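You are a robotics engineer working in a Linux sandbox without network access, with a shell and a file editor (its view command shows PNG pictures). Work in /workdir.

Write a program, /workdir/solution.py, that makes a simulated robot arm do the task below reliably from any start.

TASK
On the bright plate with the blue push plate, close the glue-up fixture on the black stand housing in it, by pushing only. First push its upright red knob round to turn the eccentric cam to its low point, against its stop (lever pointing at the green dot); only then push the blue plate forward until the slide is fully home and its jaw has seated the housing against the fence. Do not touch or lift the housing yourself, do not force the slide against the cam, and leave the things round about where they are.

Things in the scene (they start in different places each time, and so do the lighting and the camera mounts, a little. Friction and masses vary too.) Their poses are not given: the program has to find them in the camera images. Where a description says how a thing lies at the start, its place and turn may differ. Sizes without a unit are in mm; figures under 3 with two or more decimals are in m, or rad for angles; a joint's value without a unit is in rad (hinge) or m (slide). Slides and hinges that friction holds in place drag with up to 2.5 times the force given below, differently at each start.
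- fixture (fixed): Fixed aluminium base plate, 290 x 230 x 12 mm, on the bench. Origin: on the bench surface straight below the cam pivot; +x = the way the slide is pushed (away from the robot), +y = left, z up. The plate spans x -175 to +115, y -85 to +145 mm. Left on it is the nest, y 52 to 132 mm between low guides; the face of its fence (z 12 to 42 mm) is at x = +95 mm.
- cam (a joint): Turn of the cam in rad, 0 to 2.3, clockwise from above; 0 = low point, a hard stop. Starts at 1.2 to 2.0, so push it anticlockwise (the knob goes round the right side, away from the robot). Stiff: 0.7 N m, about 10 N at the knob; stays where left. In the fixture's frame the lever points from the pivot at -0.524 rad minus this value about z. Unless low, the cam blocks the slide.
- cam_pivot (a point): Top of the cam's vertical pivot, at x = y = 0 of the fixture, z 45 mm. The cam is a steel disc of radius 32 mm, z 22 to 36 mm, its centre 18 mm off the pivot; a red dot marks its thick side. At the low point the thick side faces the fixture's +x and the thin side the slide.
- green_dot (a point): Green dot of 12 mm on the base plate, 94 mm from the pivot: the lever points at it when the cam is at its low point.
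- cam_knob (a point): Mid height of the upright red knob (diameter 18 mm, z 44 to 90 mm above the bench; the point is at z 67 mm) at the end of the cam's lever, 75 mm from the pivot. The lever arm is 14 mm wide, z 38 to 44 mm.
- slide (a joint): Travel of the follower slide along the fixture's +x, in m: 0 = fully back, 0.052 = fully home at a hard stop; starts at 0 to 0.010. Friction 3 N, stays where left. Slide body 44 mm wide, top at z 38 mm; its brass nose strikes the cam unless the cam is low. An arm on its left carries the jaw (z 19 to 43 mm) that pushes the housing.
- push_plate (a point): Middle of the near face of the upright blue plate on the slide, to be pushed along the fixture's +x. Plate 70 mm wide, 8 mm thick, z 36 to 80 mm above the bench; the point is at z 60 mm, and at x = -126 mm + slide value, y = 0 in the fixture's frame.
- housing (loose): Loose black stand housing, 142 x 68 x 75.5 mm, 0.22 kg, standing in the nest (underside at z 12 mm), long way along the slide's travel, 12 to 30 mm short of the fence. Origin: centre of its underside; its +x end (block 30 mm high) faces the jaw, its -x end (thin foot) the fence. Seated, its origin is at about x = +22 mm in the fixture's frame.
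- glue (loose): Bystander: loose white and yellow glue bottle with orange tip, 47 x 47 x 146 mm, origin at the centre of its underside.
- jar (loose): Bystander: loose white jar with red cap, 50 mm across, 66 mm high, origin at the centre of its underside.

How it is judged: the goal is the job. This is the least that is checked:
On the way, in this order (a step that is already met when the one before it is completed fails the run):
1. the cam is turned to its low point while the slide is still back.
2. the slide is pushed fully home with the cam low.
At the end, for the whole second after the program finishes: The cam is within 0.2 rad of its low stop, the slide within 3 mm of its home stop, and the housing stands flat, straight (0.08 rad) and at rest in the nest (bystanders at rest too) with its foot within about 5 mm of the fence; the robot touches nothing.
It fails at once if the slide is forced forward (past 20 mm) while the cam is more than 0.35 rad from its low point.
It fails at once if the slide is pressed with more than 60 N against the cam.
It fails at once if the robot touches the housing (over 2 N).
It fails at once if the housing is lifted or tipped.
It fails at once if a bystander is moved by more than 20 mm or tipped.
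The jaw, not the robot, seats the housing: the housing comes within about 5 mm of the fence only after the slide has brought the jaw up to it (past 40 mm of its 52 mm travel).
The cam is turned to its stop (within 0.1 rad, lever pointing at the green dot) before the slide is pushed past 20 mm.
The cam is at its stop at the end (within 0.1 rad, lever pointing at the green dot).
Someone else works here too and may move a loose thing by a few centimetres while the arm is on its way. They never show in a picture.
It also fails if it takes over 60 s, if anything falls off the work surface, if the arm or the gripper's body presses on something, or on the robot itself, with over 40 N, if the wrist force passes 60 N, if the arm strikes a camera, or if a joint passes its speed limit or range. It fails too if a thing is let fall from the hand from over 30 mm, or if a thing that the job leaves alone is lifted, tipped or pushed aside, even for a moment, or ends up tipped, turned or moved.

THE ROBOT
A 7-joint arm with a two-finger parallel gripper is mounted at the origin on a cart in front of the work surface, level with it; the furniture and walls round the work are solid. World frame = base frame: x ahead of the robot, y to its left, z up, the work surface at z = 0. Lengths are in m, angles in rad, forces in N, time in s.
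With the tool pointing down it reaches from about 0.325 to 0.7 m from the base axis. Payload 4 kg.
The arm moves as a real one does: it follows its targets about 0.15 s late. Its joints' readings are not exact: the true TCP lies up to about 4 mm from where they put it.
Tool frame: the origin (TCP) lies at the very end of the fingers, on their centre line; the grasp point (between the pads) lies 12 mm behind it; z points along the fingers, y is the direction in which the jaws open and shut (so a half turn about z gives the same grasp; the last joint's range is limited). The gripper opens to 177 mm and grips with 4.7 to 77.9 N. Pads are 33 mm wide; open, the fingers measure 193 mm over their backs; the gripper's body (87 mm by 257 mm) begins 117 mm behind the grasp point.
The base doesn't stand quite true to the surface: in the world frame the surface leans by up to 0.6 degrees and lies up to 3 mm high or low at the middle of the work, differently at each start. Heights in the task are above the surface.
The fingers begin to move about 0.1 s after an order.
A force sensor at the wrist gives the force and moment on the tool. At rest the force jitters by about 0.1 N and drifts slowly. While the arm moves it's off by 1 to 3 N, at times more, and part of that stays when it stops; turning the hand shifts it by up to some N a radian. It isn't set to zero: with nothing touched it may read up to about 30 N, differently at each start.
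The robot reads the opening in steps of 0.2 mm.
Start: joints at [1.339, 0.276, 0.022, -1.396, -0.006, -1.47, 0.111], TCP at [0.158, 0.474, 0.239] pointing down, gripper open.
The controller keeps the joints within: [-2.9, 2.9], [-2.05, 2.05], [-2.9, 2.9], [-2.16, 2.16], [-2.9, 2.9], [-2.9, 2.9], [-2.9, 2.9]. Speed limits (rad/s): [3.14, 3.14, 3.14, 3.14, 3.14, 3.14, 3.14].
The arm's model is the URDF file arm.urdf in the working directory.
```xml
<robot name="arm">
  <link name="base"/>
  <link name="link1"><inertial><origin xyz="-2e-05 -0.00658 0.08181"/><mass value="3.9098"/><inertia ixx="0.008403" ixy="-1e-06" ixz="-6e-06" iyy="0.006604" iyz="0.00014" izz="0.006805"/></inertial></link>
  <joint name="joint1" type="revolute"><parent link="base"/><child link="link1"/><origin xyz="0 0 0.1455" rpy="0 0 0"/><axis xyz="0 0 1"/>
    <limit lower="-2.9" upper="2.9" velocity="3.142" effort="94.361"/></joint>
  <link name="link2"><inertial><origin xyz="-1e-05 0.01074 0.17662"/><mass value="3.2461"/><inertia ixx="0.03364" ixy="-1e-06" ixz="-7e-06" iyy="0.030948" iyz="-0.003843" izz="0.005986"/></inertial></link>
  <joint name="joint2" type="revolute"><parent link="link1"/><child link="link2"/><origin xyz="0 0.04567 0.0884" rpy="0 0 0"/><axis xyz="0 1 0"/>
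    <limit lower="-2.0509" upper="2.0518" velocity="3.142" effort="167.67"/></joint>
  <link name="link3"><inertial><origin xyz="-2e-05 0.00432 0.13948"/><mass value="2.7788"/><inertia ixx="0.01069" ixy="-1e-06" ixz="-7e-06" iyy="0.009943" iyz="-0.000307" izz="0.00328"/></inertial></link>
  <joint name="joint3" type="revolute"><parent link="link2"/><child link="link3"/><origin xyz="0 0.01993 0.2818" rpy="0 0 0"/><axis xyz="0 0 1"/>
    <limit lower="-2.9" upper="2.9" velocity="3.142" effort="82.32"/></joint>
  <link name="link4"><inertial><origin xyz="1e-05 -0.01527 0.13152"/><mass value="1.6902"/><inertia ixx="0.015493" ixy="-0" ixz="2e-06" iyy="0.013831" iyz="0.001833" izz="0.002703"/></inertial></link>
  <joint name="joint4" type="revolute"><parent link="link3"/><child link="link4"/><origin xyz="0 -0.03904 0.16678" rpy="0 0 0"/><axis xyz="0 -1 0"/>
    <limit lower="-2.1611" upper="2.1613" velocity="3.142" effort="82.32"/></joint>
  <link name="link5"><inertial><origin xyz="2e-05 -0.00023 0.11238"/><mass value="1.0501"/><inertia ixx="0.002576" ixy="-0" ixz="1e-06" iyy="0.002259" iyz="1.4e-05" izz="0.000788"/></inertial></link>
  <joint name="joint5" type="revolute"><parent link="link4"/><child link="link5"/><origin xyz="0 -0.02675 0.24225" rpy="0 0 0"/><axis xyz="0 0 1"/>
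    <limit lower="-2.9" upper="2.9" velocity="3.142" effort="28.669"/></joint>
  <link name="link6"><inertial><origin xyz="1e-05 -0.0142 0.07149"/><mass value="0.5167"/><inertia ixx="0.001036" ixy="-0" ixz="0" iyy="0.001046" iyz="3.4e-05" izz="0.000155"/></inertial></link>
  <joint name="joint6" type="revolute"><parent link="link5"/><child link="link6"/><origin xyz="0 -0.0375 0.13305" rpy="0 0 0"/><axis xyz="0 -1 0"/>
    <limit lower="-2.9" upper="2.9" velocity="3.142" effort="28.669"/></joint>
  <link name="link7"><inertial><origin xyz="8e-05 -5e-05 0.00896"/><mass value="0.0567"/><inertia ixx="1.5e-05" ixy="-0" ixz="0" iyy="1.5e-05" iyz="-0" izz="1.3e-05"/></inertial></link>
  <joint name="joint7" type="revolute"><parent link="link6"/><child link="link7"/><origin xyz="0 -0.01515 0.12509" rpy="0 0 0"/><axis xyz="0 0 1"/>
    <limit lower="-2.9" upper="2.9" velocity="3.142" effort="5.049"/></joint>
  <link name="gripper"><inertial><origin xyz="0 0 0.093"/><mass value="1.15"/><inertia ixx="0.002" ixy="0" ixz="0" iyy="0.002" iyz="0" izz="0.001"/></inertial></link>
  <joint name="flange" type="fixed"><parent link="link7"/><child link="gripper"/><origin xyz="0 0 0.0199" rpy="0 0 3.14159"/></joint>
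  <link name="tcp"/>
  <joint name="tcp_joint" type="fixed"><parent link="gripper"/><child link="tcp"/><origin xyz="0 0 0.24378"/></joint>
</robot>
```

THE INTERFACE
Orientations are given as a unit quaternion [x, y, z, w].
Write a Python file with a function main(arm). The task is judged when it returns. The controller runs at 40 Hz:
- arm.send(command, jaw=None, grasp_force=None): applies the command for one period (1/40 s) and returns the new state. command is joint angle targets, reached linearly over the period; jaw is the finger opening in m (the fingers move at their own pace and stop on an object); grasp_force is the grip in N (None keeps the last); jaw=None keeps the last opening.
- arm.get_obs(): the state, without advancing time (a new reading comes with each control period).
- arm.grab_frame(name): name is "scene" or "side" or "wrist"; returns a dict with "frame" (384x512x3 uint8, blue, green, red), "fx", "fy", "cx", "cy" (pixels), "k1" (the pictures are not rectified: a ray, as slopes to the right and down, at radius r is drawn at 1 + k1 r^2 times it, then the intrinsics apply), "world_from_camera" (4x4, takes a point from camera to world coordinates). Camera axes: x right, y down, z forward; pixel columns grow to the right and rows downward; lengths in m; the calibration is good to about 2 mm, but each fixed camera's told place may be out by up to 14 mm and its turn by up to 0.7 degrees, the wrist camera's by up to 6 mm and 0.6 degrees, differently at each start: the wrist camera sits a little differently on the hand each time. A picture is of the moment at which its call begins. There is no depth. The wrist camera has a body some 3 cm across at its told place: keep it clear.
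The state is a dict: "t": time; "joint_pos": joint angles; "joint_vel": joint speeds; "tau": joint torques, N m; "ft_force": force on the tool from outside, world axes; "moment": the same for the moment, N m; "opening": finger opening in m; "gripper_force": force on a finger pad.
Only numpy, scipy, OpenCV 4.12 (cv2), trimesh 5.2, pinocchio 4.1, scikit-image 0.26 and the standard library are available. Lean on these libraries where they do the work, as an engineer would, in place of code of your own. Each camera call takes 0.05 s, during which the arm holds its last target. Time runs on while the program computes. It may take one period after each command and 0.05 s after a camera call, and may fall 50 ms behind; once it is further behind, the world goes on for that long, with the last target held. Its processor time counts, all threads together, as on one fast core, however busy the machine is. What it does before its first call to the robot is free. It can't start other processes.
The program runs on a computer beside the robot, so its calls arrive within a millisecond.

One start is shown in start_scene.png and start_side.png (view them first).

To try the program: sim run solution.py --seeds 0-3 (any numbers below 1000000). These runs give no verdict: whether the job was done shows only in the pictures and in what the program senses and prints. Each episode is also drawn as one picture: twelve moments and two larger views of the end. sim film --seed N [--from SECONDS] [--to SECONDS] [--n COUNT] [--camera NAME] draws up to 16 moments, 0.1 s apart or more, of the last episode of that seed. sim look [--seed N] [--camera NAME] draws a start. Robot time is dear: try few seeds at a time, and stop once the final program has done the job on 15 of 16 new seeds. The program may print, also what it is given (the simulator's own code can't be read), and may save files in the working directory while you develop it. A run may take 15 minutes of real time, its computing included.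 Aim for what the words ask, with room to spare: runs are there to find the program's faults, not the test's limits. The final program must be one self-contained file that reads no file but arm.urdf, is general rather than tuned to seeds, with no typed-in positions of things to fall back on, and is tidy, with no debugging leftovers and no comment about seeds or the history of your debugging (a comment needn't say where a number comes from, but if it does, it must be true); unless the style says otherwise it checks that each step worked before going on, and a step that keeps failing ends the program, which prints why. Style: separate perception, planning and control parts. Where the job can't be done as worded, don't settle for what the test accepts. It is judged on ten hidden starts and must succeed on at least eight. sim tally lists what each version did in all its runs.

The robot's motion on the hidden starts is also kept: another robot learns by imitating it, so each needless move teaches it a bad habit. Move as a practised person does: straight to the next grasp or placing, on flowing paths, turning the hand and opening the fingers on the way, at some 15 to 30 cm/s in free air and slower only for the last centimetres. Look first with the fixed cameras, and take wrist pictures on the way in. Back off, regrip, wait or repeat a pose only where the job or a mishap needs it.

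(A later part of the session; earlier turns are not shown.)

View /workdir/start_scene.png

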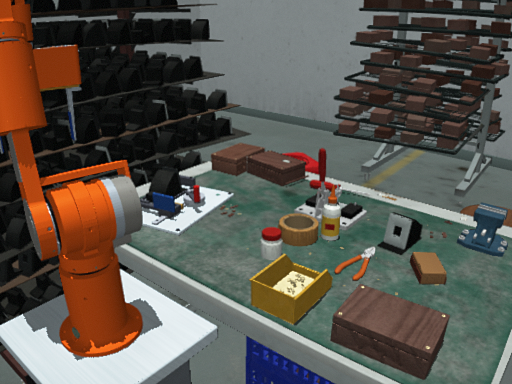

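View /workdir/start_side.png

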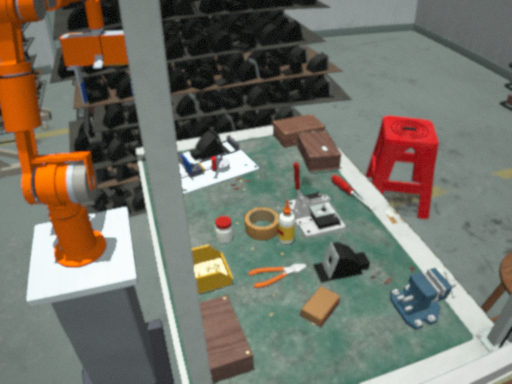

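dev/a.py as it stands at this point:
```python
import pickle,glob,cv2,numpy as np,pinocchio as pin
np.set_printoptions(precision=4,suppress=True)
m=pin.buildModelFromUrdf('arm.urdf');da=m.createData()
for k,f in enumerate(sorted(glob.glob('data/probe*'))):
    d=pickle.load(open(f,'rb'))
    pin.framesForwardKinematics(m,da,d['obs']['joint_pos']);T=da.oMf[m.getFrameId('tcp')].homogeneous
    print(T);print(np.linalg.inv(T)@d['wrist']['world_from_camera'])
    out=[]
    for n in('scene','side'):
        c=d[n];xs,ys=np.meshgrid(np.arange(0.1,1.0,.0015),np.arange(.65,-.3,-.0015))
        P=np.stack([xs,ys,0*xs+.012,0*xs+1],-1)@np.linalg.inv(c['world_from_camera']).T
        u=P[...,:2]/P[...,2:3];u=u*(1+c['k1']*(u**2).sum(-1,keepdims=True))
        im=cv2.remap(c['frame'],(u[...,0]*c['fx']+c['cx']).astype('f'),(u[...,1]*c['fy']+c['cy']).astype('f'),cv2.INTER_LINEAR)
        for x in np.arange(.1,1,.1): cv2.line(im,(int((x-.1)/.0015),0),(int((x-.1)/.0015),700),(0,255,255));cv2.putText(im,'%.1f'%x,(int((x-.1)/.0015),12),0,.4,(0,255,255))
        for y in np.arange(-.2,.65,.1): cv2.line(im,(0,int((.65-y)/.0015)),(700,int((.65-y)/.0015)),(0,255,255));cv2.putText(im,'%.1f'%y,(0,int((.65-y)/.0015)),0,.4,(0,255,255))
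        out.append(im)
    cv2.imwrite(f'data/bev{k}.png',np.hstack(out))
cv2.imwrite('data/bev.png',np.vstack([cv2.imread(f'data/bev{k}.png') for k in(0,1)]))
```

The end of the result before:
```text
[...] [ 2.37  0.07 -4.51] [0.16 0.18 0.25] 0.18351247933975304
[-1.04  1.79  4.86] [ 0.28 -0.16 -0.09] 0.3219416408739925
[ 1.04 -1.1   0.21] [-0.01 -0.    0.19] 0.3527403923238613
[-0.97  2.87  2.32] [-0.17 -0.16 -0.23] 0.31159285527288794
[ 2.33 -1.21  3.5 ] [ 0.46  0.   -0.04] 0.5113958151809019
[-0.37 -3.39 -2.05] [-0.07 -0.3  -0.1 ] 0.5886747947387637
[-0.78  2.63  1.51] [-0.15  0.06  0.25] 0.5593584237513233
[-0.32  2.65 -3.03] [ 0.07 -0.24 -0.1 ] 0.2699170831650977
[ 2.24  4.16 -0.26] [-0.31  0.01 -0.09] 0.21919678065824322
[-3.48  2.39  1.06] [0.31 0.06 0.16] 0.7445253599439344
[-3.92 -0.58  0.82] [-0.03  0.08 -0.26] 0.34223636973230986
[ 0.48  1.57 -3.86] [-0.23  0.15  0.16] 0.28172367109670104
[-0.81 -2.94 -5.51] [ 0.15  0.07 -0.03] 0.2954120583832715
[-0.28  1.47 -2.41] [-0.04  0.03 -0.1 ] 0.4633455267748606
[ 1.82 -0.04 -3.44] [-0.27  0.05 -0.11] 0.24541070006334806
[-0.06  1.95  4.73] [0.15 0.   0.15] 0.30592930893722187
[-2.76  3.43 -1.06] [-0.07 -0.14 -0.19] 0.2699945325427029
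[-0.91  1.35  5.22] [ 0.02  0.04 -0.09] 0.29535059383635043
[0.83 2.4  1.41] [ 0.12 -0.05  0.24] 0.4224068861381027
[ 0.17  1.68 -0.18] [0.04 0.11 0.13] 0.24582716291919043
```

```bash
cd /workdir; cat > solution.py <<'E'
"""Close the glue-up fixture by pushing: turn the cam to its stop, then push the slide home.

The shut fingers are the pusher. The fixed cameras find the fixture roughly, the wrist camera
measures it on the way in, each push ends on the feel of its hard stop, and a wrist picture
checks each result.

A hand pose is (x, y, z, heading): the fingers point down and the back of one faces the heading.
"""
from dataclasses import dataclass, replace

import cv2
import numpy as np
import pinocchio as pin
from scipy.optimize import least_squares
from scipy.spatial.transform import Rotation

# The fixture, in its own frame.
BASE_X, BASE_Y, BASE_TOP = (-0.175, 0.115), (-0.085, 0.145), 0.012
LEVER, LEVER_LOW = 0.075, -0.524
KNOB_RADIUS, KNOB_Z = 0.009, (0.044, 0.090)
PLATE_X, PLATE_THICK, PLATE_HALF_WIDTH, PLATE_Z = -0.126, 0.008, 0.035, (0.036, 0.080)
SLIDE_HOME = 0.052
NEST_Y, FENCE_X = 0.092, 0.095

# The hand.
PAD_HALF_WIDTH, PAD_LENGTH, PAD_HALF_THICK = 0.0165, 0.077, 0.0015
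FINGER_THICK = 0.008
DT = 1 / 40


class Failure(Exception):
    """A step that cannot be completed; the message says why."""


def unit(angle):
    return np.array([np.cos(angle), np.sin(angle)])


def wrap(angle):
    return (angle + np.pi) % (2 * np.pi) - np.pi


def grid(*axes):
    """Every combination of the axes' values, one to a row."""
    return np.stack(np.meshgrid(*axes, indexing="ij"), -1).reshape(-1, len(axes))


@dataclass(frozen=True)
class Fixture:
    """The fixture's pose in the world and the values of its two joints."""
    x: float
    y: float
    z: float
    yaw: float
    cam: float = 1.6
    slide: float = 0.0

    def to_world(self, points):
        c, s = unit(self.yaw)
        return points @ np.array([[c, s, 0], [-s, c, 0], [0, 0, 1]]) + [self.x, self.y, self.z]


# ---------------------------------------------------------------- perception

def blueness(image):
    b, g, r = cv2.split(image.astype(np.float32))
    return (b - np.maximum(r, 0.8 * g)) / (b + r + 20)


def redness(image):
    b, g, r = cv2.split(image.astype(np.float32))
    return (r - np.maximum(g, b)) / (r + g + 20)


def whiteness(image):
    return np.minimum(image[..., 0], image[..., 2]).astype(np.float32)


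class View:
    """One picture with its camera model and a mask of the pixels that show the scene."""

    def __init__(self, shot):
        self.image = shot["frame"]
        self.pose = np.array(shot["world_from_camera"])
        self.focal = np.array([shot["fx"], shot["fy"]])
        self.centre = np.array([shot["cx"], shot["cy"]])
        self.k1 = shot["k1"]
        self.clear = np.ones(self.image.shape[:2], np.float32)

    def project(self, points, pose=None):
        pose = self.pose if pose is None else pose
        local = (points - pose[:3, 3]) @ pose[:3, :3]
        slope = local[..., :2] / np.maximum(local[..., 2:], 1e-3)
        r2 = np.minimum((slope ** 2).sum(-1, keepdims=True), 1.5)
        return slope * (1 + self.k1 * r2) * self.focal + self.centre

    def on_plane(self, pixels, z):
        """Where the pixels' rays meet the level plane at height z."""
        slope = drawn = (pixels - self.centre) / self.focal
        for _ in range(6):
            slope = drawn / (1 + self.k1 * (slope ** 2).sum(-1, keepdims=True))
        rays = np.c_[slope, np.ones(len(slope))] @ self.pose[:3, :3].T
        return self.pose[:3, 3] + rays * (z - self.pose[2, 3]) / rays[:, 2:]

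    def sample(self, layer, points):
        """The layer's values at an (m, n, 3) array of world points, and which are visible."""
        pixels = self.project(points).astype(np.float32)
        return (cv2.remap(layer, pixels, None, cv2.INTER_LINEAR),
                cv2.remap(self.clear, pixels, None, cv2.INTER_LINEAR) > 0.99)


class WristCamera:
    """The wrist camera, its mount corrected from how the open fingers' pads appear."""
    FINGERS = np.r_[grid([-0.019, 0.019], [-0.008, 0.008], [0.002]),
                    grid([-0.022, 0.022], [-0.017, 0.017], [-0.115])]
    BODY_FROM_ROW = 0.76  # share of the picture's height below which the gripper's body shows

    def __init__(self, shot, tool, opening):
        view = View(shot)
        self.told = np.linalg.inv(tool) @ view.pose
        half = opening / 2 + PAD_HALF_THICK
        corners, pixels = [], []
        for side in (-1, 1):
            pad = grid([-PAD_HALF_WIDTH, PAD_HALF_WIDTH], [side * half], [-PAD_LENGTH, 0])
            seen = self._pad_corners(view.image, view.project(pad, self.told))
            if seen is not None:
                corners.append(pad)
                pixels.append(seen)
        self.correction = np.eye(4)
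        if corners:
            corners, pixels = np.vstack(corners), np.vstack(pixels)

            def residuals(p):
                miss = view.project(corners, self.told @ self._motion(p)) - pixels
                return np.r_[miss.ravel(), p[:3] / 0.003, p[3:] / 0.005]

            fit = least_squares(residuals, np.zeros(6), x_scale=0.003, loss="soft_l1")
            self.correction = self._motion(fit.x)

    @staticmethod
    def _motion(p):
        return pin.SE3(Rotation.from_rotvec(p[3:]).as_matrix(), p[:3]).homogeneous

    @staticmethod
    def _pad_corners(image, expected, zoom=4, margin=20):
        """The corners of the blue pad near the expected ones, in their order, or None."""
        low = np.maximum(expected.min(0) - margin, 0).astype(int)
        high = (expected.max(0) + margin).astype(int)
        patch = cv2.resize(blueness(image[low[1]:high[1], low[0]:high[0]]), None, fx=zoom, fy=zoom)
        outlines, _ = cv2.findContours(np.uint8(patch > 0.2), cv2.RETR_EXTERNAL, cv2.CHAIN_APPROX_NONE)
        outline = max(outlines, key=cv2.contourArea, default=None)
        if outline is None or cv2.contourArea(outline) < 500 * zoom ** 2:
            return None
        found = (cv2.approxPolyN(outline, 4).reshape(-1, 2) + 0.5) / zoom - 0.5 + low
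        apart = np.linalg.norm(expected[:, None] - found, axis=2)
        return found[apart.argmin(1)] if apart.min(1).max() < margin else None

    def view(self, shot):
        """The corrected view of a shot taken with the fingers shut, the hand masked out."""
        view = View(shot)
        view.pose = view.pose @ self.correction
        fingers = view.project(self.FINGERS, self.told @ self.correction)
        cv2.fillConvexPoly(view.clear, cv2.convexHull(fingers.round().astype(np.int32)), 0)
        view.clear[int(self.BODY_FROM_ROW * len(view.clear)):] = 0
        return view


def base_rim(per_side):
    """Points along the top edges of the base plate, and their outward normals."""
    xs, ys = (np.linspace(low + 0.02, high - 0.02, per_side) for low, high in (BASE_X, BASE_Y))
    sides = [grid(xs, [y], [BASE_TOP]) for y in BASE_Y] + [grid([x], ys, [BASE_TOP]) for x in BASE_X]
    return np.vstack(sides), np.repeat([[0, -1, 0], [0, 1, 0], [-1, 0, 0], [1, 0, 0.0]], per_side, 0)


def search_base(view, guess, about, reach, turn, step):
    """Shift the guess, and turn it about one of its points, until its rim best parts bright
    from dark. Returns the mean contrast across the rim and that pose."""
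    anchor = guess.to_world(about) * [1, 1, 0]
    cells = int((0.32 + reach) / step)
    ticks = np.arange(-cells, cells + 1) * step
    plane = grid(ticks, ticks, [guess.z + BASE_TOP]).reshape(len(ticks), -1, 3) + anchor
    white, visible = view.sample(whiteness(view.image), plane)
    level = np.where(visible, np.log(white + 10), np.nan).ravel()

    def index(offsets):
        return np.round(offsets[:, :2] / step).astype(int) @ [len(ticks), 1]

    rim, normals = base_rim(16)
    near = ticks[np.abs(ticks) <= reach]
    shifts = grid(near, near, [0])
    middles = index(shifts)[:, None] + len(level) // 2
    best = (-np.inf, guess)
    for yaw in guess.yaw + np.arange(-turn, turn + 1e-6, step / 0.15):
        turned = Fixture(0, 0, 0, yaw)
        inner, outer = (level[middles + index(turned.to_world(rim + side * step * normals - about))]
                        for side in (-1.2, 1.2))
        scores = np.nan_to_num(np.clip(inner - outer, -0.4, 0.4)).mean(1)
        if scores.max() > best[0]:
            x, y, _ = anchor + shifts[scores.argmax()] - turned.to_world(about)
            best = (scores.max(), replace(guess, x=x, y=y, yaw=yaw))
    return best


def refine_base(view, guess, reach=0.009):
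    """Fit the pose to the base plate's edges near the guess; None if too few of them agree."""
    rim, normals = base_rim(30)
    across = np.arange(-reach, reach, 0.0005)
    lines = guess.to_world(rim[:, None] + across[:, None] * normals[:, None])
    white, visible = view.sample(whiteness(view.image), lines)
    drop = -cv2.Sobel(cv2.GaussianBlur(white, (9, 1), 0), cv2.CV_32F, 1, 0, ksize=1)
    edge = drop.argmax(1)
    rows = np.flatnonzero(visible.all(1) & (drop.max(1) > 0.05 * white.max(1)))
    if len(rows) < 30:
        return None
    pixels = view.project(lines[rows, edge[rows]])

    def misses(p):
        offset = view.on_plane(pixels, p[2] + BASE_TOP) - Fixture(*p).to_world(rim[rows])
        return (offset * Fixture(0, 0, 0, p[3]).to_world(normals[rows])).sum(1)

    fit = least_squares(lambda p: np.r_[misses(p) / 0.0007, p[2] / 0.004],
                        [guess.x, guess.y, guess.z, guess.yaw], x_scale=0.003, loss="cauchy", max_nfev=15)
    agreeing = np.abs(normals[rows][np.abs(misses(fit.x)) < 0.0015]).sum(0)
    if agreeing[:2].min() < 12:
        return None
    return Fixture(*fit.x, guess.cam, guess.slide)


def scan_joint(view, fixture, colour, values, shapes):
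    """The joint value whose shape (points in the fixture's frame) lies best on the colour, or None."""
    strength, visible = view.sample(np.clip(colour, 0, 0.4) / 0.4, fixture.to_world(shapes))
    scores = (strength * visible).sum(1) / np.maximum(visible.sum(1), 0.3 * visible.shape[1])
    if scores.max() < 0.35:
        return None
    return float(np.average(values, weights=np.maximum(scores - 0.8 * scores.max(), 0)))


def measure_cam(view, fixture):
    values = np.arange(-0.3, 2.4, 0.01)
    turn, z = grid(np.linspace(0, 2 * np.pi, 12, endpoint=False), np.linspace(*KNOB_Z, 6)).T
    knob = np.c_[KNOB_RADIUS * unit(turn).T, z]
    centres = np.c_[LEVER * unit(LEVER_LOW - values).T, 0 * values]
    return scan_joint(view, fixture, redness(view.image), values, centres[:, None] + knob)


def measure_slide(view, fixture):
    values = np.arange(-0.012, SLIDE_HOME + 0.012, 0.0005)
    plate = grid([PLATE_X, PLATE_X + PLATE_THICK], np.linspace(-PLATE_HALF_WIDTH, PLATE_HALF_WIDTH, 12),
                 np.linspace(PLATE_Z[0] + 0.004, PLATE_Z[1], 4))
    return scan_joint(view, fixture, blueness(view.image), values, values[:, None, None] * [1, 0, 0] + plate)


def measure_joints(view, fixture):
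    """The fixture with the joint values that the view shows; a hidden joint keeps its value."""
    cam, slide = measure_cam(view, fixture), measure_slide(view, fixture)
    return replace(fixture, cam=fixture.cam if cam is None else cam,
                   slide=fixture.slide if slide is None else slide)


def spot_fixture(view):
    """Rough pose from a fixed camera: a bright plate round a blue patch within reach, or None."""
    count, _, stats, middles = cv2.connectedComponentsWithStats(np.uint8(blueness(view.image) > 0.25))
    about = np.array([PLATE_X + 0.008, 0, np.mean(PLATE_Z)])
    best = (0.15, None)
    for area, spot in zip(stats[1:, cv2.CC_STAT_AREA], view.on_plane(middles[1:], about[2])):
        if 12 < area < 1500 and spot[0] > 0.2 and np.hypot(*spot[:2]) < 0.7:
            away = np.arctan2(spot[1], spot[0])
            guess = Fixture(*(spot[:2] - about[0] * unit(away)), 0, away)
            best = max(best, search_base(view, guess, about, 0.03, 0.9, 0.006), key=lambda found: found[0])
    return best[1] and measure_joints(view, best[1])


def locate_fixture(views):
    """Merge the fixed cameras' poses, trusting each least along its line of sight."""
    found = [(view, fixture) for view in views if (fixture := spot_fixture(view))]
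    if not found:
        raise Failure("neither fixed camera shows the bright plate with the blue push plate")
    weights, places = [], []
    for view, fixture in found:
        sight = np.array([fixture.x, fixture.y, 0]) - view.pose[:3, 3]
        weights.append(np.eye(2) - np.outer(sight[:2], sight[:2]) / (sight @ sight))
        places.append(weights[-1] @ [fixture.x, fixture.y])
    x, y = np.linalg.solve(sum(weights), sum(places))
    yaw, cam = np.mean([(fixture.yaw, fixture.cam) for _, fixture in found], 0)
    return Fixture(x, y, 0, yaw, cam)


def measure_fixture(view, guess, rough):
    """Pose and joint values from a wrist view, or None unless it shows the plate and the knob."""
    if rough:
        _, guess = search_base(view, guess, np.zeros(3), 0.06, 0.15, 0.005)
    fixture = refine_base(view, guess)
    if fixture is None or (cam := measure_cam(view, fixture)) is None:
        return None
    slide = measure_slide(view, fixture)
    return replace(fixture, cam=cam, slide=guess.slide if slide is None else slide)
E
cat > dev/t1.py <<'E'
import sys;sys.path.insert(0,'.')
from solution import *
import pickle,glob,time
cv2.setNumThreads(1)
m=pin.buildModelFromUrdf('arm.urdf');da=m.createData()
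def fk(q): pin.framesForwardKinematics(m,da,q);return da.oMf[m.getFrameId('tcp')].homogeneous.copy()
def fmt(f): return f and 'x%.1f y%.1f z%.1f yaw%.3f cam%.3f sl%.1f'%(f.x*1e3,f.y*1e3,f.z*1e3,f.yaw,f.cam,f.slide*1e3)
def draw(v,f):
    im=cv2.resize(v.image*(0.6+0.4*v.clear[...,None]),None,fx=2,fy=2).astype('u1')
    if f is None: return im
    P=[base_rim(12)[0],[[*(0.094*unit(LEVER_LOW)),.012],[0,0,.045]],[[*(LEVER*unit(LEVER_LOW-f.cam)),z] for z in KNOB_Z],grid([PLATE_X+f.slide,PLATE_X+f.slide+.008],[-.035,.035],[.08]),grid([.095],[.052,.132],[.012,.042])]
    for p in v.project(f.to_world(np.vstack(P))): cv2.circle(im,tuple(((p*2+.5)*8).astype(int)),12,(0,255,255),-1,cv2.LINE_AA,3)
    return im
if __name__=='__main__':
  ims=[]
  for f in sorted(glob.glob('data/p2*')):
    d=pickle.load(open(f,'rb'));t=time.process_time()
    V=[View(d['scene']),View(d['side'])];g=locate_fixture(V);print('coarse',fmt(g),time.process_time()-t,[fmt(spot_fixture(v)) for v in V])
    t=time.process_time();W=WristCamera(d['wrist'],fk(d['obs']['joint_pos']),d['obs']['opening']);print(W.correction[:3,3]*1e3,time.process_time()-t)
    row=[]
    for o,s in d['w']:
        t=time.process_time();v=W.view(s);r=measure_fixture(v,g,True);print('  ',fmt(r),round(time.process_time()-t,3),fk(o['joint_pos'])[:3,3].round(3));row.append(draw(v,r)[:640,300:])
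    ims.append(np.hstack([row[i] for i in(0,2,4)]))
  cv2.imwrite('data/w.png',np.vstack(ims))
E
OMP_NUM_THREADS=1 python dev/t1.py
```

View /workdir/data/w.png

```text
coarse x561.2 y104.0 z0.0 yaw0.344 cam1.827 sl0.0 0.06366024699999995 ['x546.9 y104.0 z0.0 yaw0.341 cam1.850 sl0.5', 'x567.0 y92.6 z0.0 yaw0.347 cam1.804 sl3.9']
[-1.09713555 -0.20624163  2.8872023 ] 0.011289305999999999
   x564.2 y111.6 z-3.5 yaw0.325 cam1.790 sl0.4 0.038 [0.31  0.34  0.264]
   x564.4 y112.0 z-3.5 yaw0.323 cam1.787 sl0.2 0.036 [0.399 0.251 0.255]
   x564.4 y112.1 z-3.5 yaw0.325 cam1.787 sl0.0 0.029 [0.472 0.177 0.221]
   x564.8 y112.2 z-3.9 yaw0.328 cam1.791 sl0.8 0.031 [0.51  0.136 0.169]
   x564.9 y112.2 z-3.8 yaw0.327 cam1.879 sl1.2 0.033 [0.52  0.12  0.125]
coarse x557.9 y123.7 z0.0 yaw0.147 cam1.855 sl0.0 0.043021914999999966 ['x560.5 y128.6 z0.0 yaw0.161 cam1.903 sl10.5', 'x557.6 y118.5 z0.0 yaw0.133 cam1.807 sl13.1']
[-1.01008164  2.20537684 -3.02499787] 0.009237630999999968
   x571.1 y119.4 z0.7 yaw0.130 cam1.850 sl7.8 0.032 [0.31  0.34  0.265]
   x570.1 y119.6 z1.3 yaw0.133 cam1.846 sl7.1 0.028 [0.398 0.252 0.256]
   x570.4 y119.6 z0.5 yaw0.131 cam1.864 sl0.0 0.035 [0.472 0.178 0.222]
   x570.2 y119.8 z0.5 yaw0.129 cam1.968 sl5.9 0.032 [0.511 0.137 0.169]
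   None 0.032 [0.52  0.12  0.125]
coarse x585.3 y161.0 z0.0 yaw0.160 cam1.481 sl0.0 0.04422515799999993 ['x573.5 y153.9 z0.0 yaw0.124 cam1.452 sl5.1', 'x589.0 y161.0 z0.0 yaw0.196 cam1.509 sl3.6']
[-1.92677079 -3.74105867 -0.76530999] 0.009732443999999951
   x579.3 y143.2 z-0.9 yaw0.130 cam1.427 sl7.0 0.038 [0.31  0.339 0.263]
   x579.0 y143.2 z-1.8 yaw0.130 cam1.424 sl6.9 0.032 [0.398 0.251 0.255]
   x578.6 y143.7 z-2.7 yaw0.132 cam1.430 sl6.7 0.031 [0.471 0.177 0.221]
   x578.1 y144.1 z-2.9 yaw0.133 cam1.425 sl5.8 0.035 [0.511 0.136 0.169]
   x577.8 y144.7 z-2.4 yaw0.134 cam1.424 sl4.8 0.034 [0.52  0.121 0.125]
```

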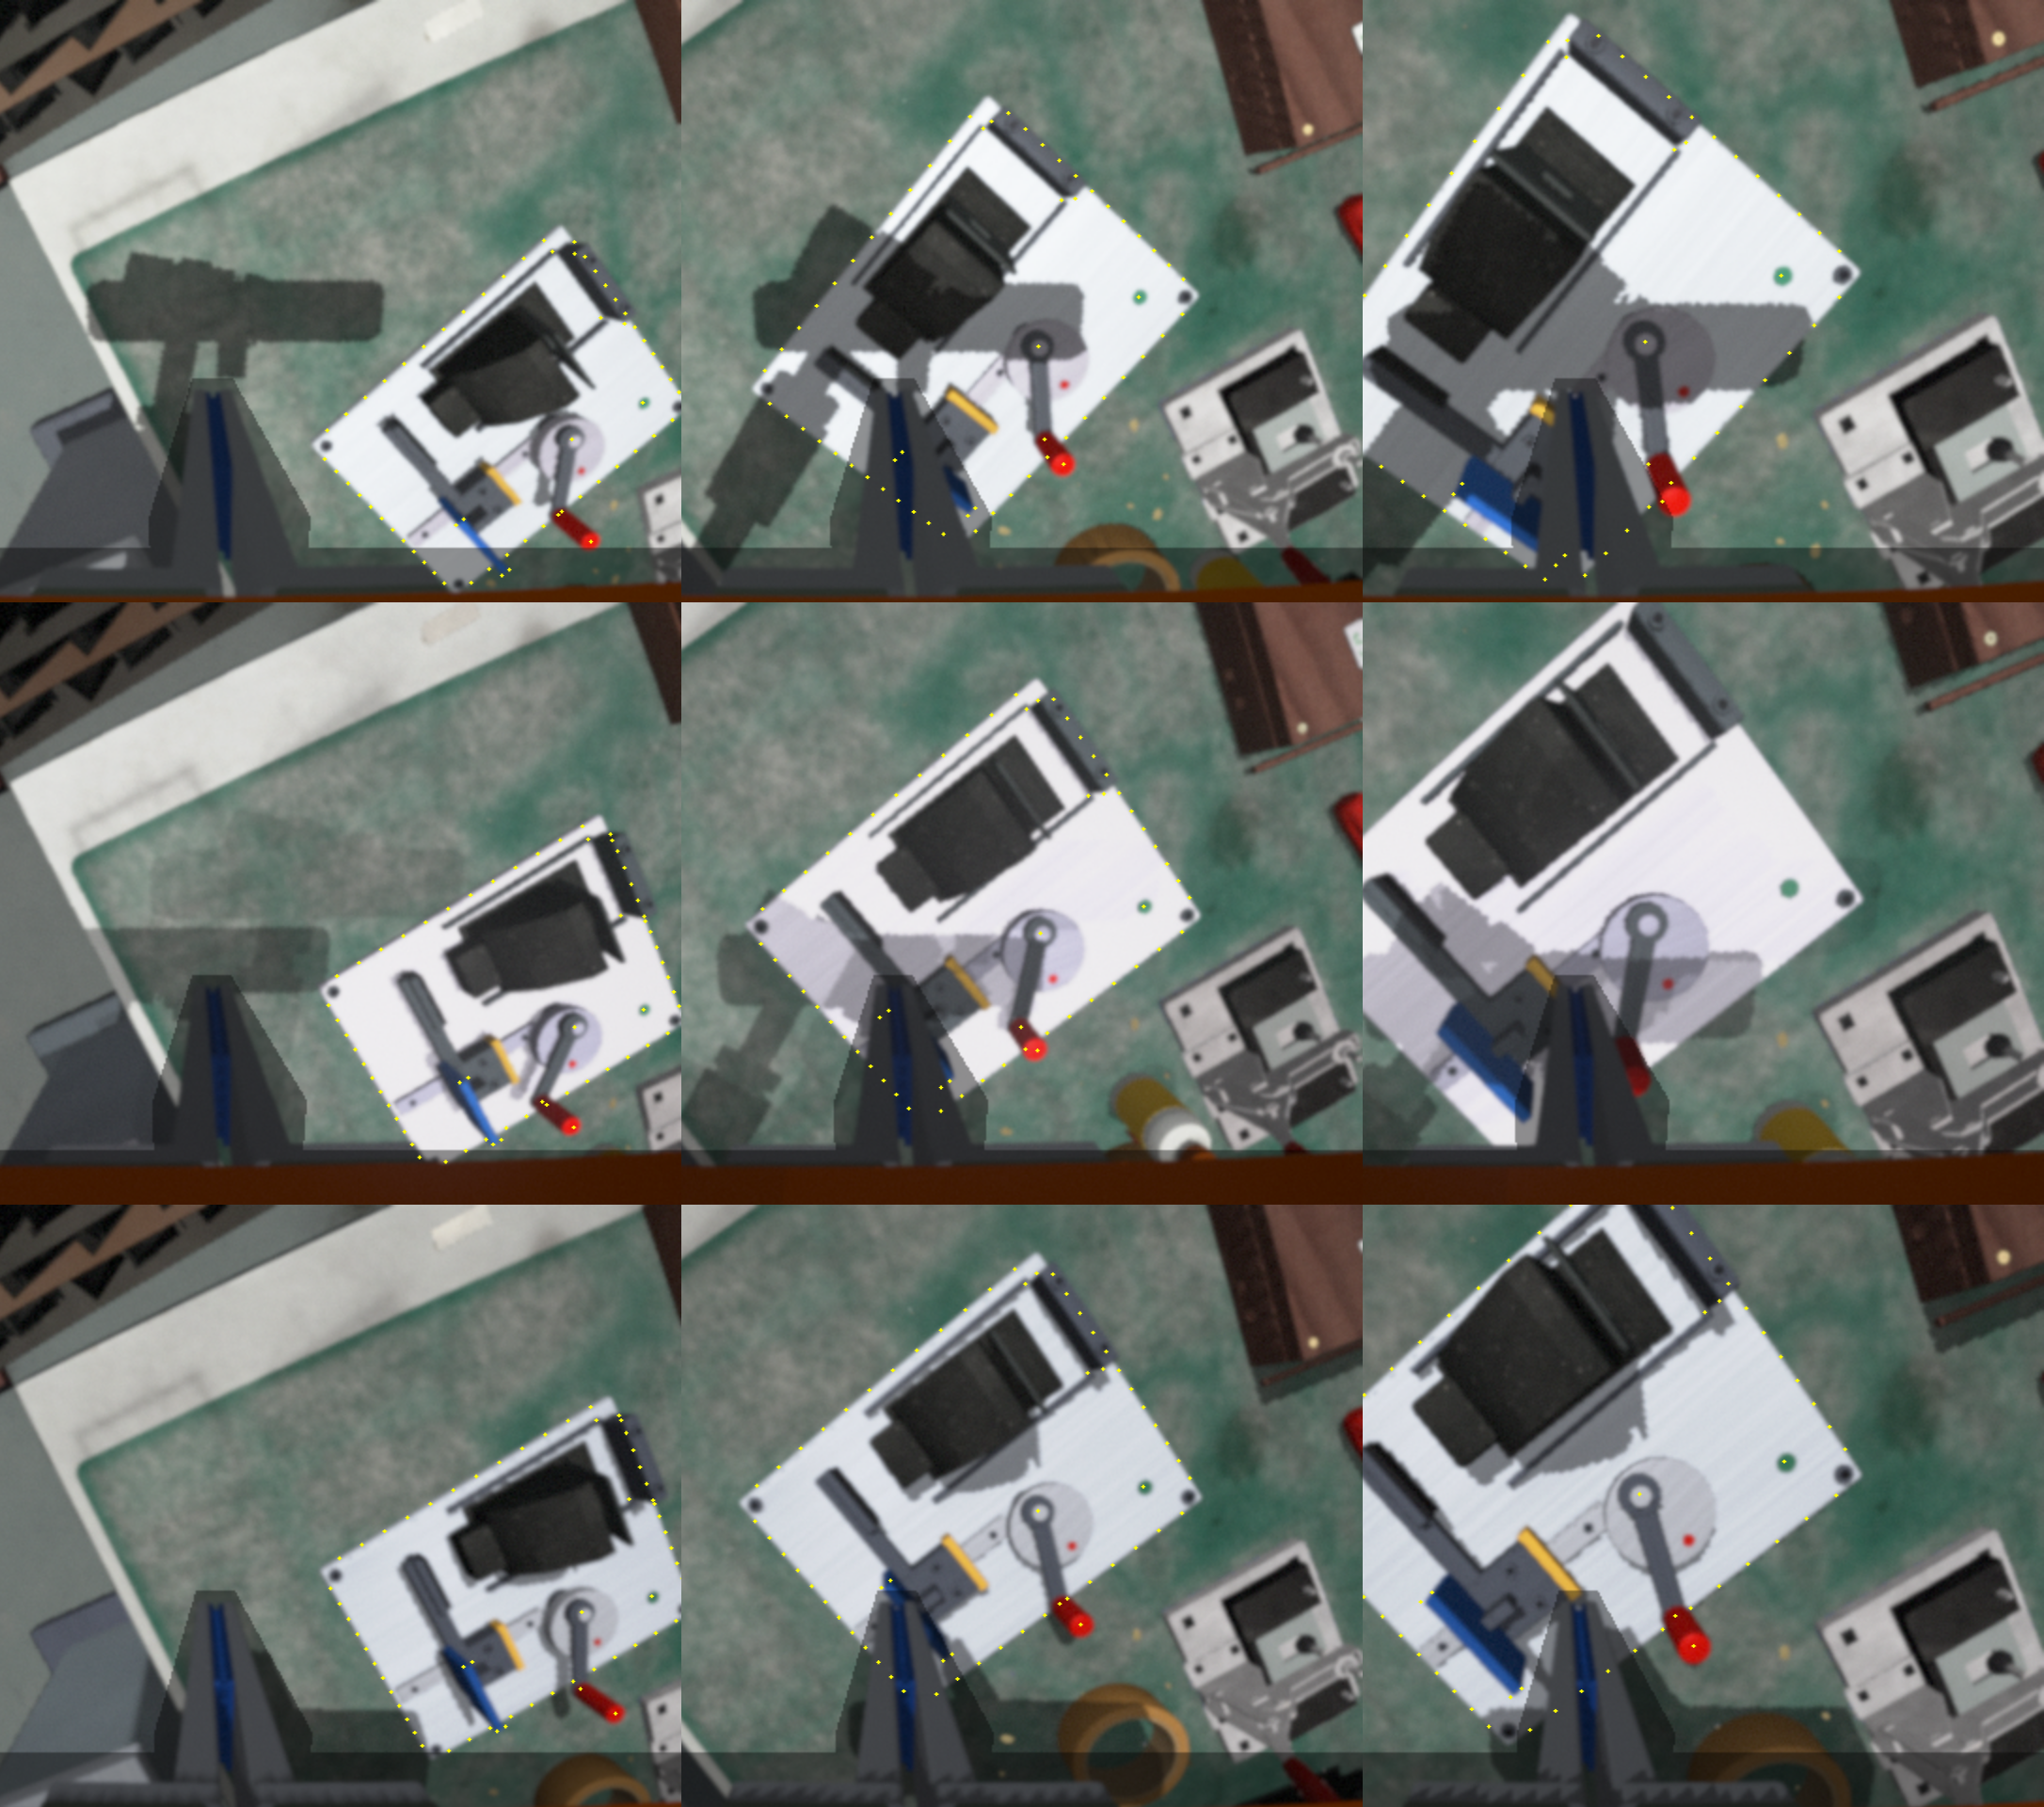

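```bash
cd /workdir; python - <<'E'
s=open('solution.py').read()
s=s.replace("[-0.008, 0.008], [0.002]","[-0.007, 0.007], [0.002]").replace("[-0.017, 0.017], [-0.115]","[-0.0135, 0.0135], [-0.115]")
a=s.index("def scan_joint");b=s.index("def measure_cam")
s=s[:a]+'''def scan_joint(view, fixture, colour, values, shapes, least_visible):
    """The joint value whose shape (points in the fixture's frame) lies best on the colour;
    None if there is no such value or too much of the shape is hidden there."""
    strength, visible = view.sample(np.clip(colour, 0, 0.4) / 0.4, fixture.to_world(shapes))
    scores = (strength * visible).sum(1) / np.maximum(visible.sum(1), 0.3 * visible.shape[1])
    weights = np.maximum(scores - 0.8 * scores.max(), 0)
    if scores.max() < 0.35 or visible[weights > 0].mean(1).min() < least_visible:
        return None
    return float(np.average(values, weights=weights))


'''+s[b:]
s=s.replace("centres[:, None] + knob)","centres[:, None] + knob, 0.8)")
s=s.replace("    return scan_joint(view, fixture, blueness(view.image), values, values[:, None, None] * [1, 0, 0] + plate)","    shapes = values[:, None, None] * [1, 0, 0] + plate\n    return scan_joint(view, fixture, blueness(view.image), values, shapes, 0.5)")
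s=s[:s.index("def measure_fixture")]
s+='''def measure_fixture(view, guess):
    """Pose from a wrist view, given a rough guess, with the joints it shows; None if no plate fits."""
    _, guess = search_base(view, guess, np.zeros(3), 0.06, 0.15, 0.005)
    fixture = refine_base(view, guess)
    return fixture and measure_joints(view, fixture)


# ---------------------------------------------------------------- planning

TRAVEL_SPEED = 0.27
CLEAR_Z = 0.108   # fingertip height that passes over knob, push plate and housing
STAND_OFF = 0.012  # gap between the finger and the part at the start of a push


class CamStroke:
    """The finger's path behind the knob; `left` is the arc length that remains to the stop."""
    name, speed, tip_z = "cam", 0.09, 0.060
    LAG = 0.3  # the hand trails the knob's own heading, which spares the last joint's range

    def __init__(self, fixture):
        self.fixture = fixture
        self.length = fixture.cam * LEVER + STAND_OFF

    def _lever(self, left):
        return self.fixture.yaw + LEVER_LOW - left / LEVER

    def direction(self, left):
        return unit(self._lever(left) + np.pi / 2)

    def pose(self, left):
        lever = self._lever(left)
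        heading = lever + np.pi / 2 - self.LAG
        offset = LEVER * unit(lever) - (KNOB_RADIUS + FINGER_THICK) * unit(heading)
        return np.r_[offset + [self.fixture.x, self.fixture.y], self.fixture.z + self.tip_z, heading]


class SlideStroke:
    """The finger's path behind the push plate; `left` is the travel that remains to the stop."""
    name, speed, tip_z = "slide", 0.06, 0.058

    def __init__(self, fixture):
        self.fixture = fixture
        self.length = SLIDE_HOME - fixture.slide + STAND_OFF

    def direction(self, left):
        return unit(self.fixture.yaw)

    def pose(self, left):
        tip = np.array([PLATE_X + SLIDE_HOME - FINGER_THICK - left, 0, self.tip_z])
        return np.r_[self.fixture.to_world(tip), self.fixture.yaw]


def ease(u, ramp):
    """From 0 to 1 over u in [0, 1], with the speed rising and falling over `ramp` of the time."""
    u = min(max(u, 0.0), 1.0)
    if u > 0.5:
        return 1 - ease(1 - u, ramp)
    if u < ramp:
        return (u - ramp / np.pi * np.sin(np.pi * u / ramp)) / (2 - 2 * ramp)
    return (u - ramp / 2) / (1 - ramp)


class Motion:
    """A start pose plus overlapping eased moves, whose sum is one flowing path."""
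    LEVEL, UP = np.array([1, 1, 0, 1]), np.array([0, 0, 1, 0])

    def __init__(self, start):
        self.start, self.moves = start, []

    def add(self, change, begin, duration):
        self.moves.append((change, begin, duration))

    @property
    def goal(self):
        return self.start + sum(change for change, _, _ in self.moves)

    @property
    def end(self):
        return max(begin + duration for _, begin, duration in self.moves)

    def pose(self, t):
        return self.start + sum(change * ease((t - begin) / duration, min(0.5, 0.6 / duration))
                                for change, begin, duration in self.moves)

    def retarget(self, goal, t, by):
        """Bend the rest of the path to a new goal, arriving over it at time `by`."""
        self.add(goal - self.goal, t, max(by - t, 0.4))


def plan_release(start):
    """Draw the finger back from the part it has pushed."""
    motion = Motion(start)
    motion.add(np.r_[-0.008 * unit(start[3]), 0, 0], 0, 0.4)
    return motion


def plan_approach(start, goal):
    """Sweep in from high up and curve down onto the goal. Returns the motion and when it is
    over the goal."""
    motion, change = Motion(start), goal - start
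    over = np.hypot(*change[:2]) / TRAVEL_SPEED + 0.6
    motion.add(change * Motion.LEVEL, 0, over)
    motion.add(change * Motion.UP, over - 1.05, 1.6)
    return motion, over


def plan_hop(start, goal, floor):
    """Let go of one part and hop over the fixture, whose underside is at `floor`, to the goal.
    Returns the motion and when it is over the goal."""
    motion = plan_release(start)
    change = goal - motion.goal
    across = max(np.hypot(*change[:2]) / TRAVEL_SPEED + 0.6, abs(change[3]))
    top = floor + CLEAR_Z
    motion.add((top - start[2]) * Motion.UP, 0.12, 0.6)
    motion.add(change * Motion.LEVEL, 0.25, across)
    motion.add((goal[2] - top) * Motion.UP, across - 0.05, 0.7)
    return motion, 0.25 + across


def plan_withdrawal(start):
    motion = plan_release(start)
    motion.add(np.r_[-0.02 * unit(start[3]), 0.08, 0], 0.12, 0.9)
    return motion


# ---------------------------------------------------------------- control

class Robot:
    """Cartesian control of the arm, with the fingers shut."""
    CREEP, ACCELERATION = 0.012, 0.25
    STOP_ZONE = 0.006   # how far from its expected place a stop is looked for
    STOP_FORCE = 7.0    # rise over the running drag that marks a stop
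    MOST_FORCE = 42.0

    def __init__(self, arm):
        self.arm = arm
        self.model = pin.buildModelFromUrdf("arm.urdf")
        self.data = self.model.createData()
        self.tcp = self.model.getFrameId("tcp")
        self.state = arm.get_obs()
        self.joints = np.array(self.state["joint_pos"])
        self.target = self.pose()

    def tool(self, joints=None):
        pin.framesForwardKinematics(self.model, self.data, self.state["joint_pos"] if joints is None else joints)
        return self.data.oMf[self.tcp].homogeneous

    def pose(self):
        tool = self.tool()
        return np.r_[tool[:3, 3], np.arctan2(tool[1, 1], tool[0, 1])]

    def solve(self, pose):
        """Joint angles for a hand pose, next to the last ones; the upper arm does not swivel."""
        c, s = unit(pose[3])
        turn = np.array([[-s, c, 0], [c, s, 0], [0, 0, -1]])
        joints = self.joints
        for _ in range(3):
            tool = self.tool(joints)
            error = np.r_[pose[:3] - tool[:3, 3], pin.log3(turn @ tool[:3, :3].T)]
            jacobian = pin.computeFrameJacobian(self.model, self.data, joints, self.tcp, pin.LOCAL_WORLD_ALIGNED)
            jacobian[:, 2] = 0
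            joints = joints + np.linalg.lstsq(jacobian, error, rcond=None)[0]
        if np.abs(error).max() > 0.001 or np.any(np.abs(joints) > self.model.upperPositionLimit - 0.03):
            raise Failure(f"the hand pose {pose.round(3)} is out of reach")
        return joints

    def step(self, pose):
        self.joints, self.target = self.solve(pose), pose
        self.state = self.arm.send(self.joints, jaw=0.0, grasp_force=60.0)

    def follow(self, motion, since, until):
        """Play part of a motion in free air."""
        force = self.state["ft_force"]
        for t in np.arange(since, until - 1e-6, DT) + DT:
            self.step(motion.pose(t))
        return t

    def push(self, stroke):
        """Follow the stroke, creeping over its last part, until the force shows the hard stop."""
        zero = self.state["ft_force"]
        left, speed, drags = stroke.length, 0.0, []
        while True:
            braking = np.sqrt(self.CREEP ** 2 + self.ACCELERATION * max(left - self.STOP_ZONE, 0))
            speed = min(speed + self.ACCELERATION * DT, stroke.speed, braking)
            left -= speed * DT
            self.step(stroke.pose(left))
            force = self.state["ft_force"] - zero
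            along = stroke.direction(left)
            drags.append(-force[:2] @ along)
            short = left + (self.target - self.pose())[:2] @ along
            if np.linalg.norm(force) > self.MOST_FORCE or left < -0.02:
                return False
            if short < self.STOP_ZONE and drags[-1] > np.median(drags[-30:]) + self.STOP_FORCE:
                return True


def main(arm):
    robot = Robot(arm)
    views = [View(arm.grab_frame(name)) for name in ("scene", "side")]
    camera = WristCamera(arm.grab_frame("wrist"), robot.tool(), robot.state["opening"])
    fixture = locate_fixture(views)
    print(fixture)
    entry = lambda s: s.pose(s.length)
    motion, over = plan_approach(robot.target, entry(CamStroke(fixture)))
    t = 0
    for lead in (0.95, 0.55):
        t = robot.follow(motion, t, over - lead)
        fixture = measure_fixture(camera.view(arm.grab_frame("wrist")), fixture)
        print(fixture)
        motion.retarget(entry(CamStroke(fixture)), t, over)
    robot.follow(motion, t, motion.end)
    print(robot.state["t"], robot.push(CamStroke(fixture)), robot.state["t"])
    motion, over = plan_hop(robot.target, entry(SlideStroke(fixture)), fixture.z)
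    t = robot.follow(motion, 0, over - 0.5)
    view = camera.view(arm.grab_frame("wrist"))
    print(measure_fixture(view, fixture))
    robot.follow(motion, t, motion.end)
    print(robot.state["t"], robot.push(SlideStroke(fixture)), robot.state["t"])
    motion = plan_withdrawal(robot.target)
    robot.follow(motion, 0, motion.end + 0.1)
    print(measure_fixture(camera.view(arm.grab_frame("wrist")), fixture))
    arm.grab_frame("side"), arm.grab_frame("scene")
'''
open('solution.py','w').write(s)
E
cat > dev/tail.py <<'E'

_main=main
def main(arm):
    import pickle,time
    L={'send':[],'grab':[]}
    class P:
        def get_obs(s): return arm.get_obs()
        def send(s,q,**k):
            o=arm.send(q,**k);L['send'].append((np.array(q),o));return o
        def grab_frame(s,n):
            o=arm.get_obs();f=arm.grab_frame(n);L['grab'].append((n,o,f));return f
    try: _main(P())
    finally: pickle.dump(L,open('data/run_%d.pkl'%int(time.time()*1000),'wb'))
E
cat > dev/plot.py <<'E'
import sys;sys.path.insert(0,'dev')
from t1 import *
def plot(L):
    t=np.array([o['t'] for q,o in L['send']]);C=np.array([fk(q)[:3,3] for q,o in L['send']]);M=np.array([fk(o['joint_pos'])[:3,3] for q,o in L['send']])
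    Rm=np.array([fk(o['joint_pos'])[:3,:3] for q,o in L['send']])
    F=np.array([o['ft_force'] for q,o in L['send']]);F=F-F[0];Ft=np.einsum('nij,ni->nj',Rm,F)
    im=np.full((400,1800,3),255,'u1');X=lambda t:t*150
    for f in range(-10,50,10): cv2.line(im,(0,330-f*7),(1800,330-f*7),(210,)*3);cv2.putText(im,str(f),(0,330-f*7),0,.4,0)
    for s in range(12): cv2.line(im,(X(s),0),(X(s),400),(210,)*3);cv2.putText(im,str(s),(X(s),395),0,.4,0)
    sp=np.r_[0,np.linalg.norm(np.diff(M,axis=0),axis=1)/np.diff(t)]*100
    for y,c in((-Ft[:,1],(0,0,255)),(Ft[:,0],(0,160,0)),(Ft[:,2],(255,0,0)),(sp,(0,0,0)),(M[:,2]*100,(200,0,200))):
        cv2.polylines(im,[np.c_[X(t),330-y*7].astype('i4')],0,c,1,cv2.LINE_AA)
    return im
if __name__=='__main__':
    fs=sorted(glob.glob('data/run_*'))[-int(sys.argv[1]):];Ls=[pickle.load(open(f,'rb')) for f in fs]
    cv2.imwrite('data/f.png',np.vstack([plot(L) for L in Ls]))
    rows=[np.hstack([f['frame'] for n,o,f in L['grab'][3:] if n=='wrist']) for L in Ls];w=max(r.shape[1] for r in rows)
    cv2.imwrite('data/w.png',np.vstack([np.pad(r[:320],((0,0),(0,w-r.shape[1]),(0,0))) for r in rows]))
E
cat solution.py dev/tail.py > dev/logged.py; sim run dev/logged.py --seeds 2-3; python dev/plot.py 2
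```

View /workdir/data/f.png

View /workdir/data/w.png

```text
seed 2: ran (13.82 s)
  peaks (forces smoothed over 0.04 s; joint_speed as a share of its limit): {'wrist_N': 21.73, 'joint_speed': 0.49}
  printed:
    Fixture(x=np.float64(0.5853436846900775), y=np.float64(0.16097154870228353), z=0, yaw=np.float64(0.15999021004723718), cam=np.float64(1.4807172281331196), slide=0.0)
    Fixture(x=np.float64(0.5789518825699287), y=np.float64(0.1432361457528587), z=np.float64(-0.0018642216164734026), yaw=np.float64(0.13063659838644767), cam=1.4251289841563712, slide=0.006956283836096034)
    Fixture(x=np.float64(0.5785697264697408), y=np.float64(0.14355939397644843), z=np.float64(-0.0028191566540742645), yaw=np.float64(0.1319758470828633), cam=1.4289197039059771, slide=0.004026429208618221)
    3.4 False 7.25
    Fixture(x=np.float64(0.5781900860069442), y=np.float64(0.14500643684690578), z=np.float64(-0.0019145686087589672), yaw=np.float64(0.1288587820832732), cam=0.02761535738374108, slide=0.005951520202756059)
    9.325 True 11.25
    Fixture(x=np.float64(0.5788327867685185), y=np.float64(0.14455682395000102), z=np.float64(-0.002183611887903128), yaw=np.float64(0.13302483626597175), cam=0.01143128512819983, slide=0.05260728151087799)
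seed 3: ran (14.62 s)
  peaks (forces smoothed over 0.04 s; joint_speed as a share of its limit): {'wrist_N': 22.27, 'joint_speed': 0.44}
  printed:
    Fixture(x=np.float64(0.5611551427891327), y=np.float64(0.10403116050396922), z=0, yaw=np.float64(0.34405665566720633), cam=np.float64(1.8269177860380288), slide=0.0)
    Fixture(x=np.float64(0.5645228570820202), y=np.float64(0.11207618886828172), z=np.float64(-0.004124355044635653), yaw=np.float64(0.3236289186558924), cam=1.7854170194059984, slide=0.0003481907588598135)
    Fixture(x=np.float64(0.5644505372115826), y=np.float64(0.11244402423909891), z=np.float64(-0.0041939867512381), yaw=np.float64(0.3265147412026617), cam=1.789169114804001, slide=-0.0006706274163856417)
    3.45 False 7.6
    Fixture(x=np.float64(0.5666350763058312), y=np.float64(0.11209740525849146), z=np.float64(-0.0033645316492453507), yaw=np.float64(0.3300611173246738), cam=1.789169114804001, slide=-0.0006061686764124848)
    9.7 True 12.05
    Fixture(x=np.float64(0.5659621774162091), y=np.float64(0.11157677329103709), z=np.float64(-0.0034993310221231285), yaw=np.float64(0.3269795080411802), cam=-0.001903042849339915, slide=0.05154835800515592)
seed 2 drawn, picture: /workdir/pics/film_7_2.png
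seed 3 drawn, picture: /workdir/pics/film_7_3.png
2 run
```

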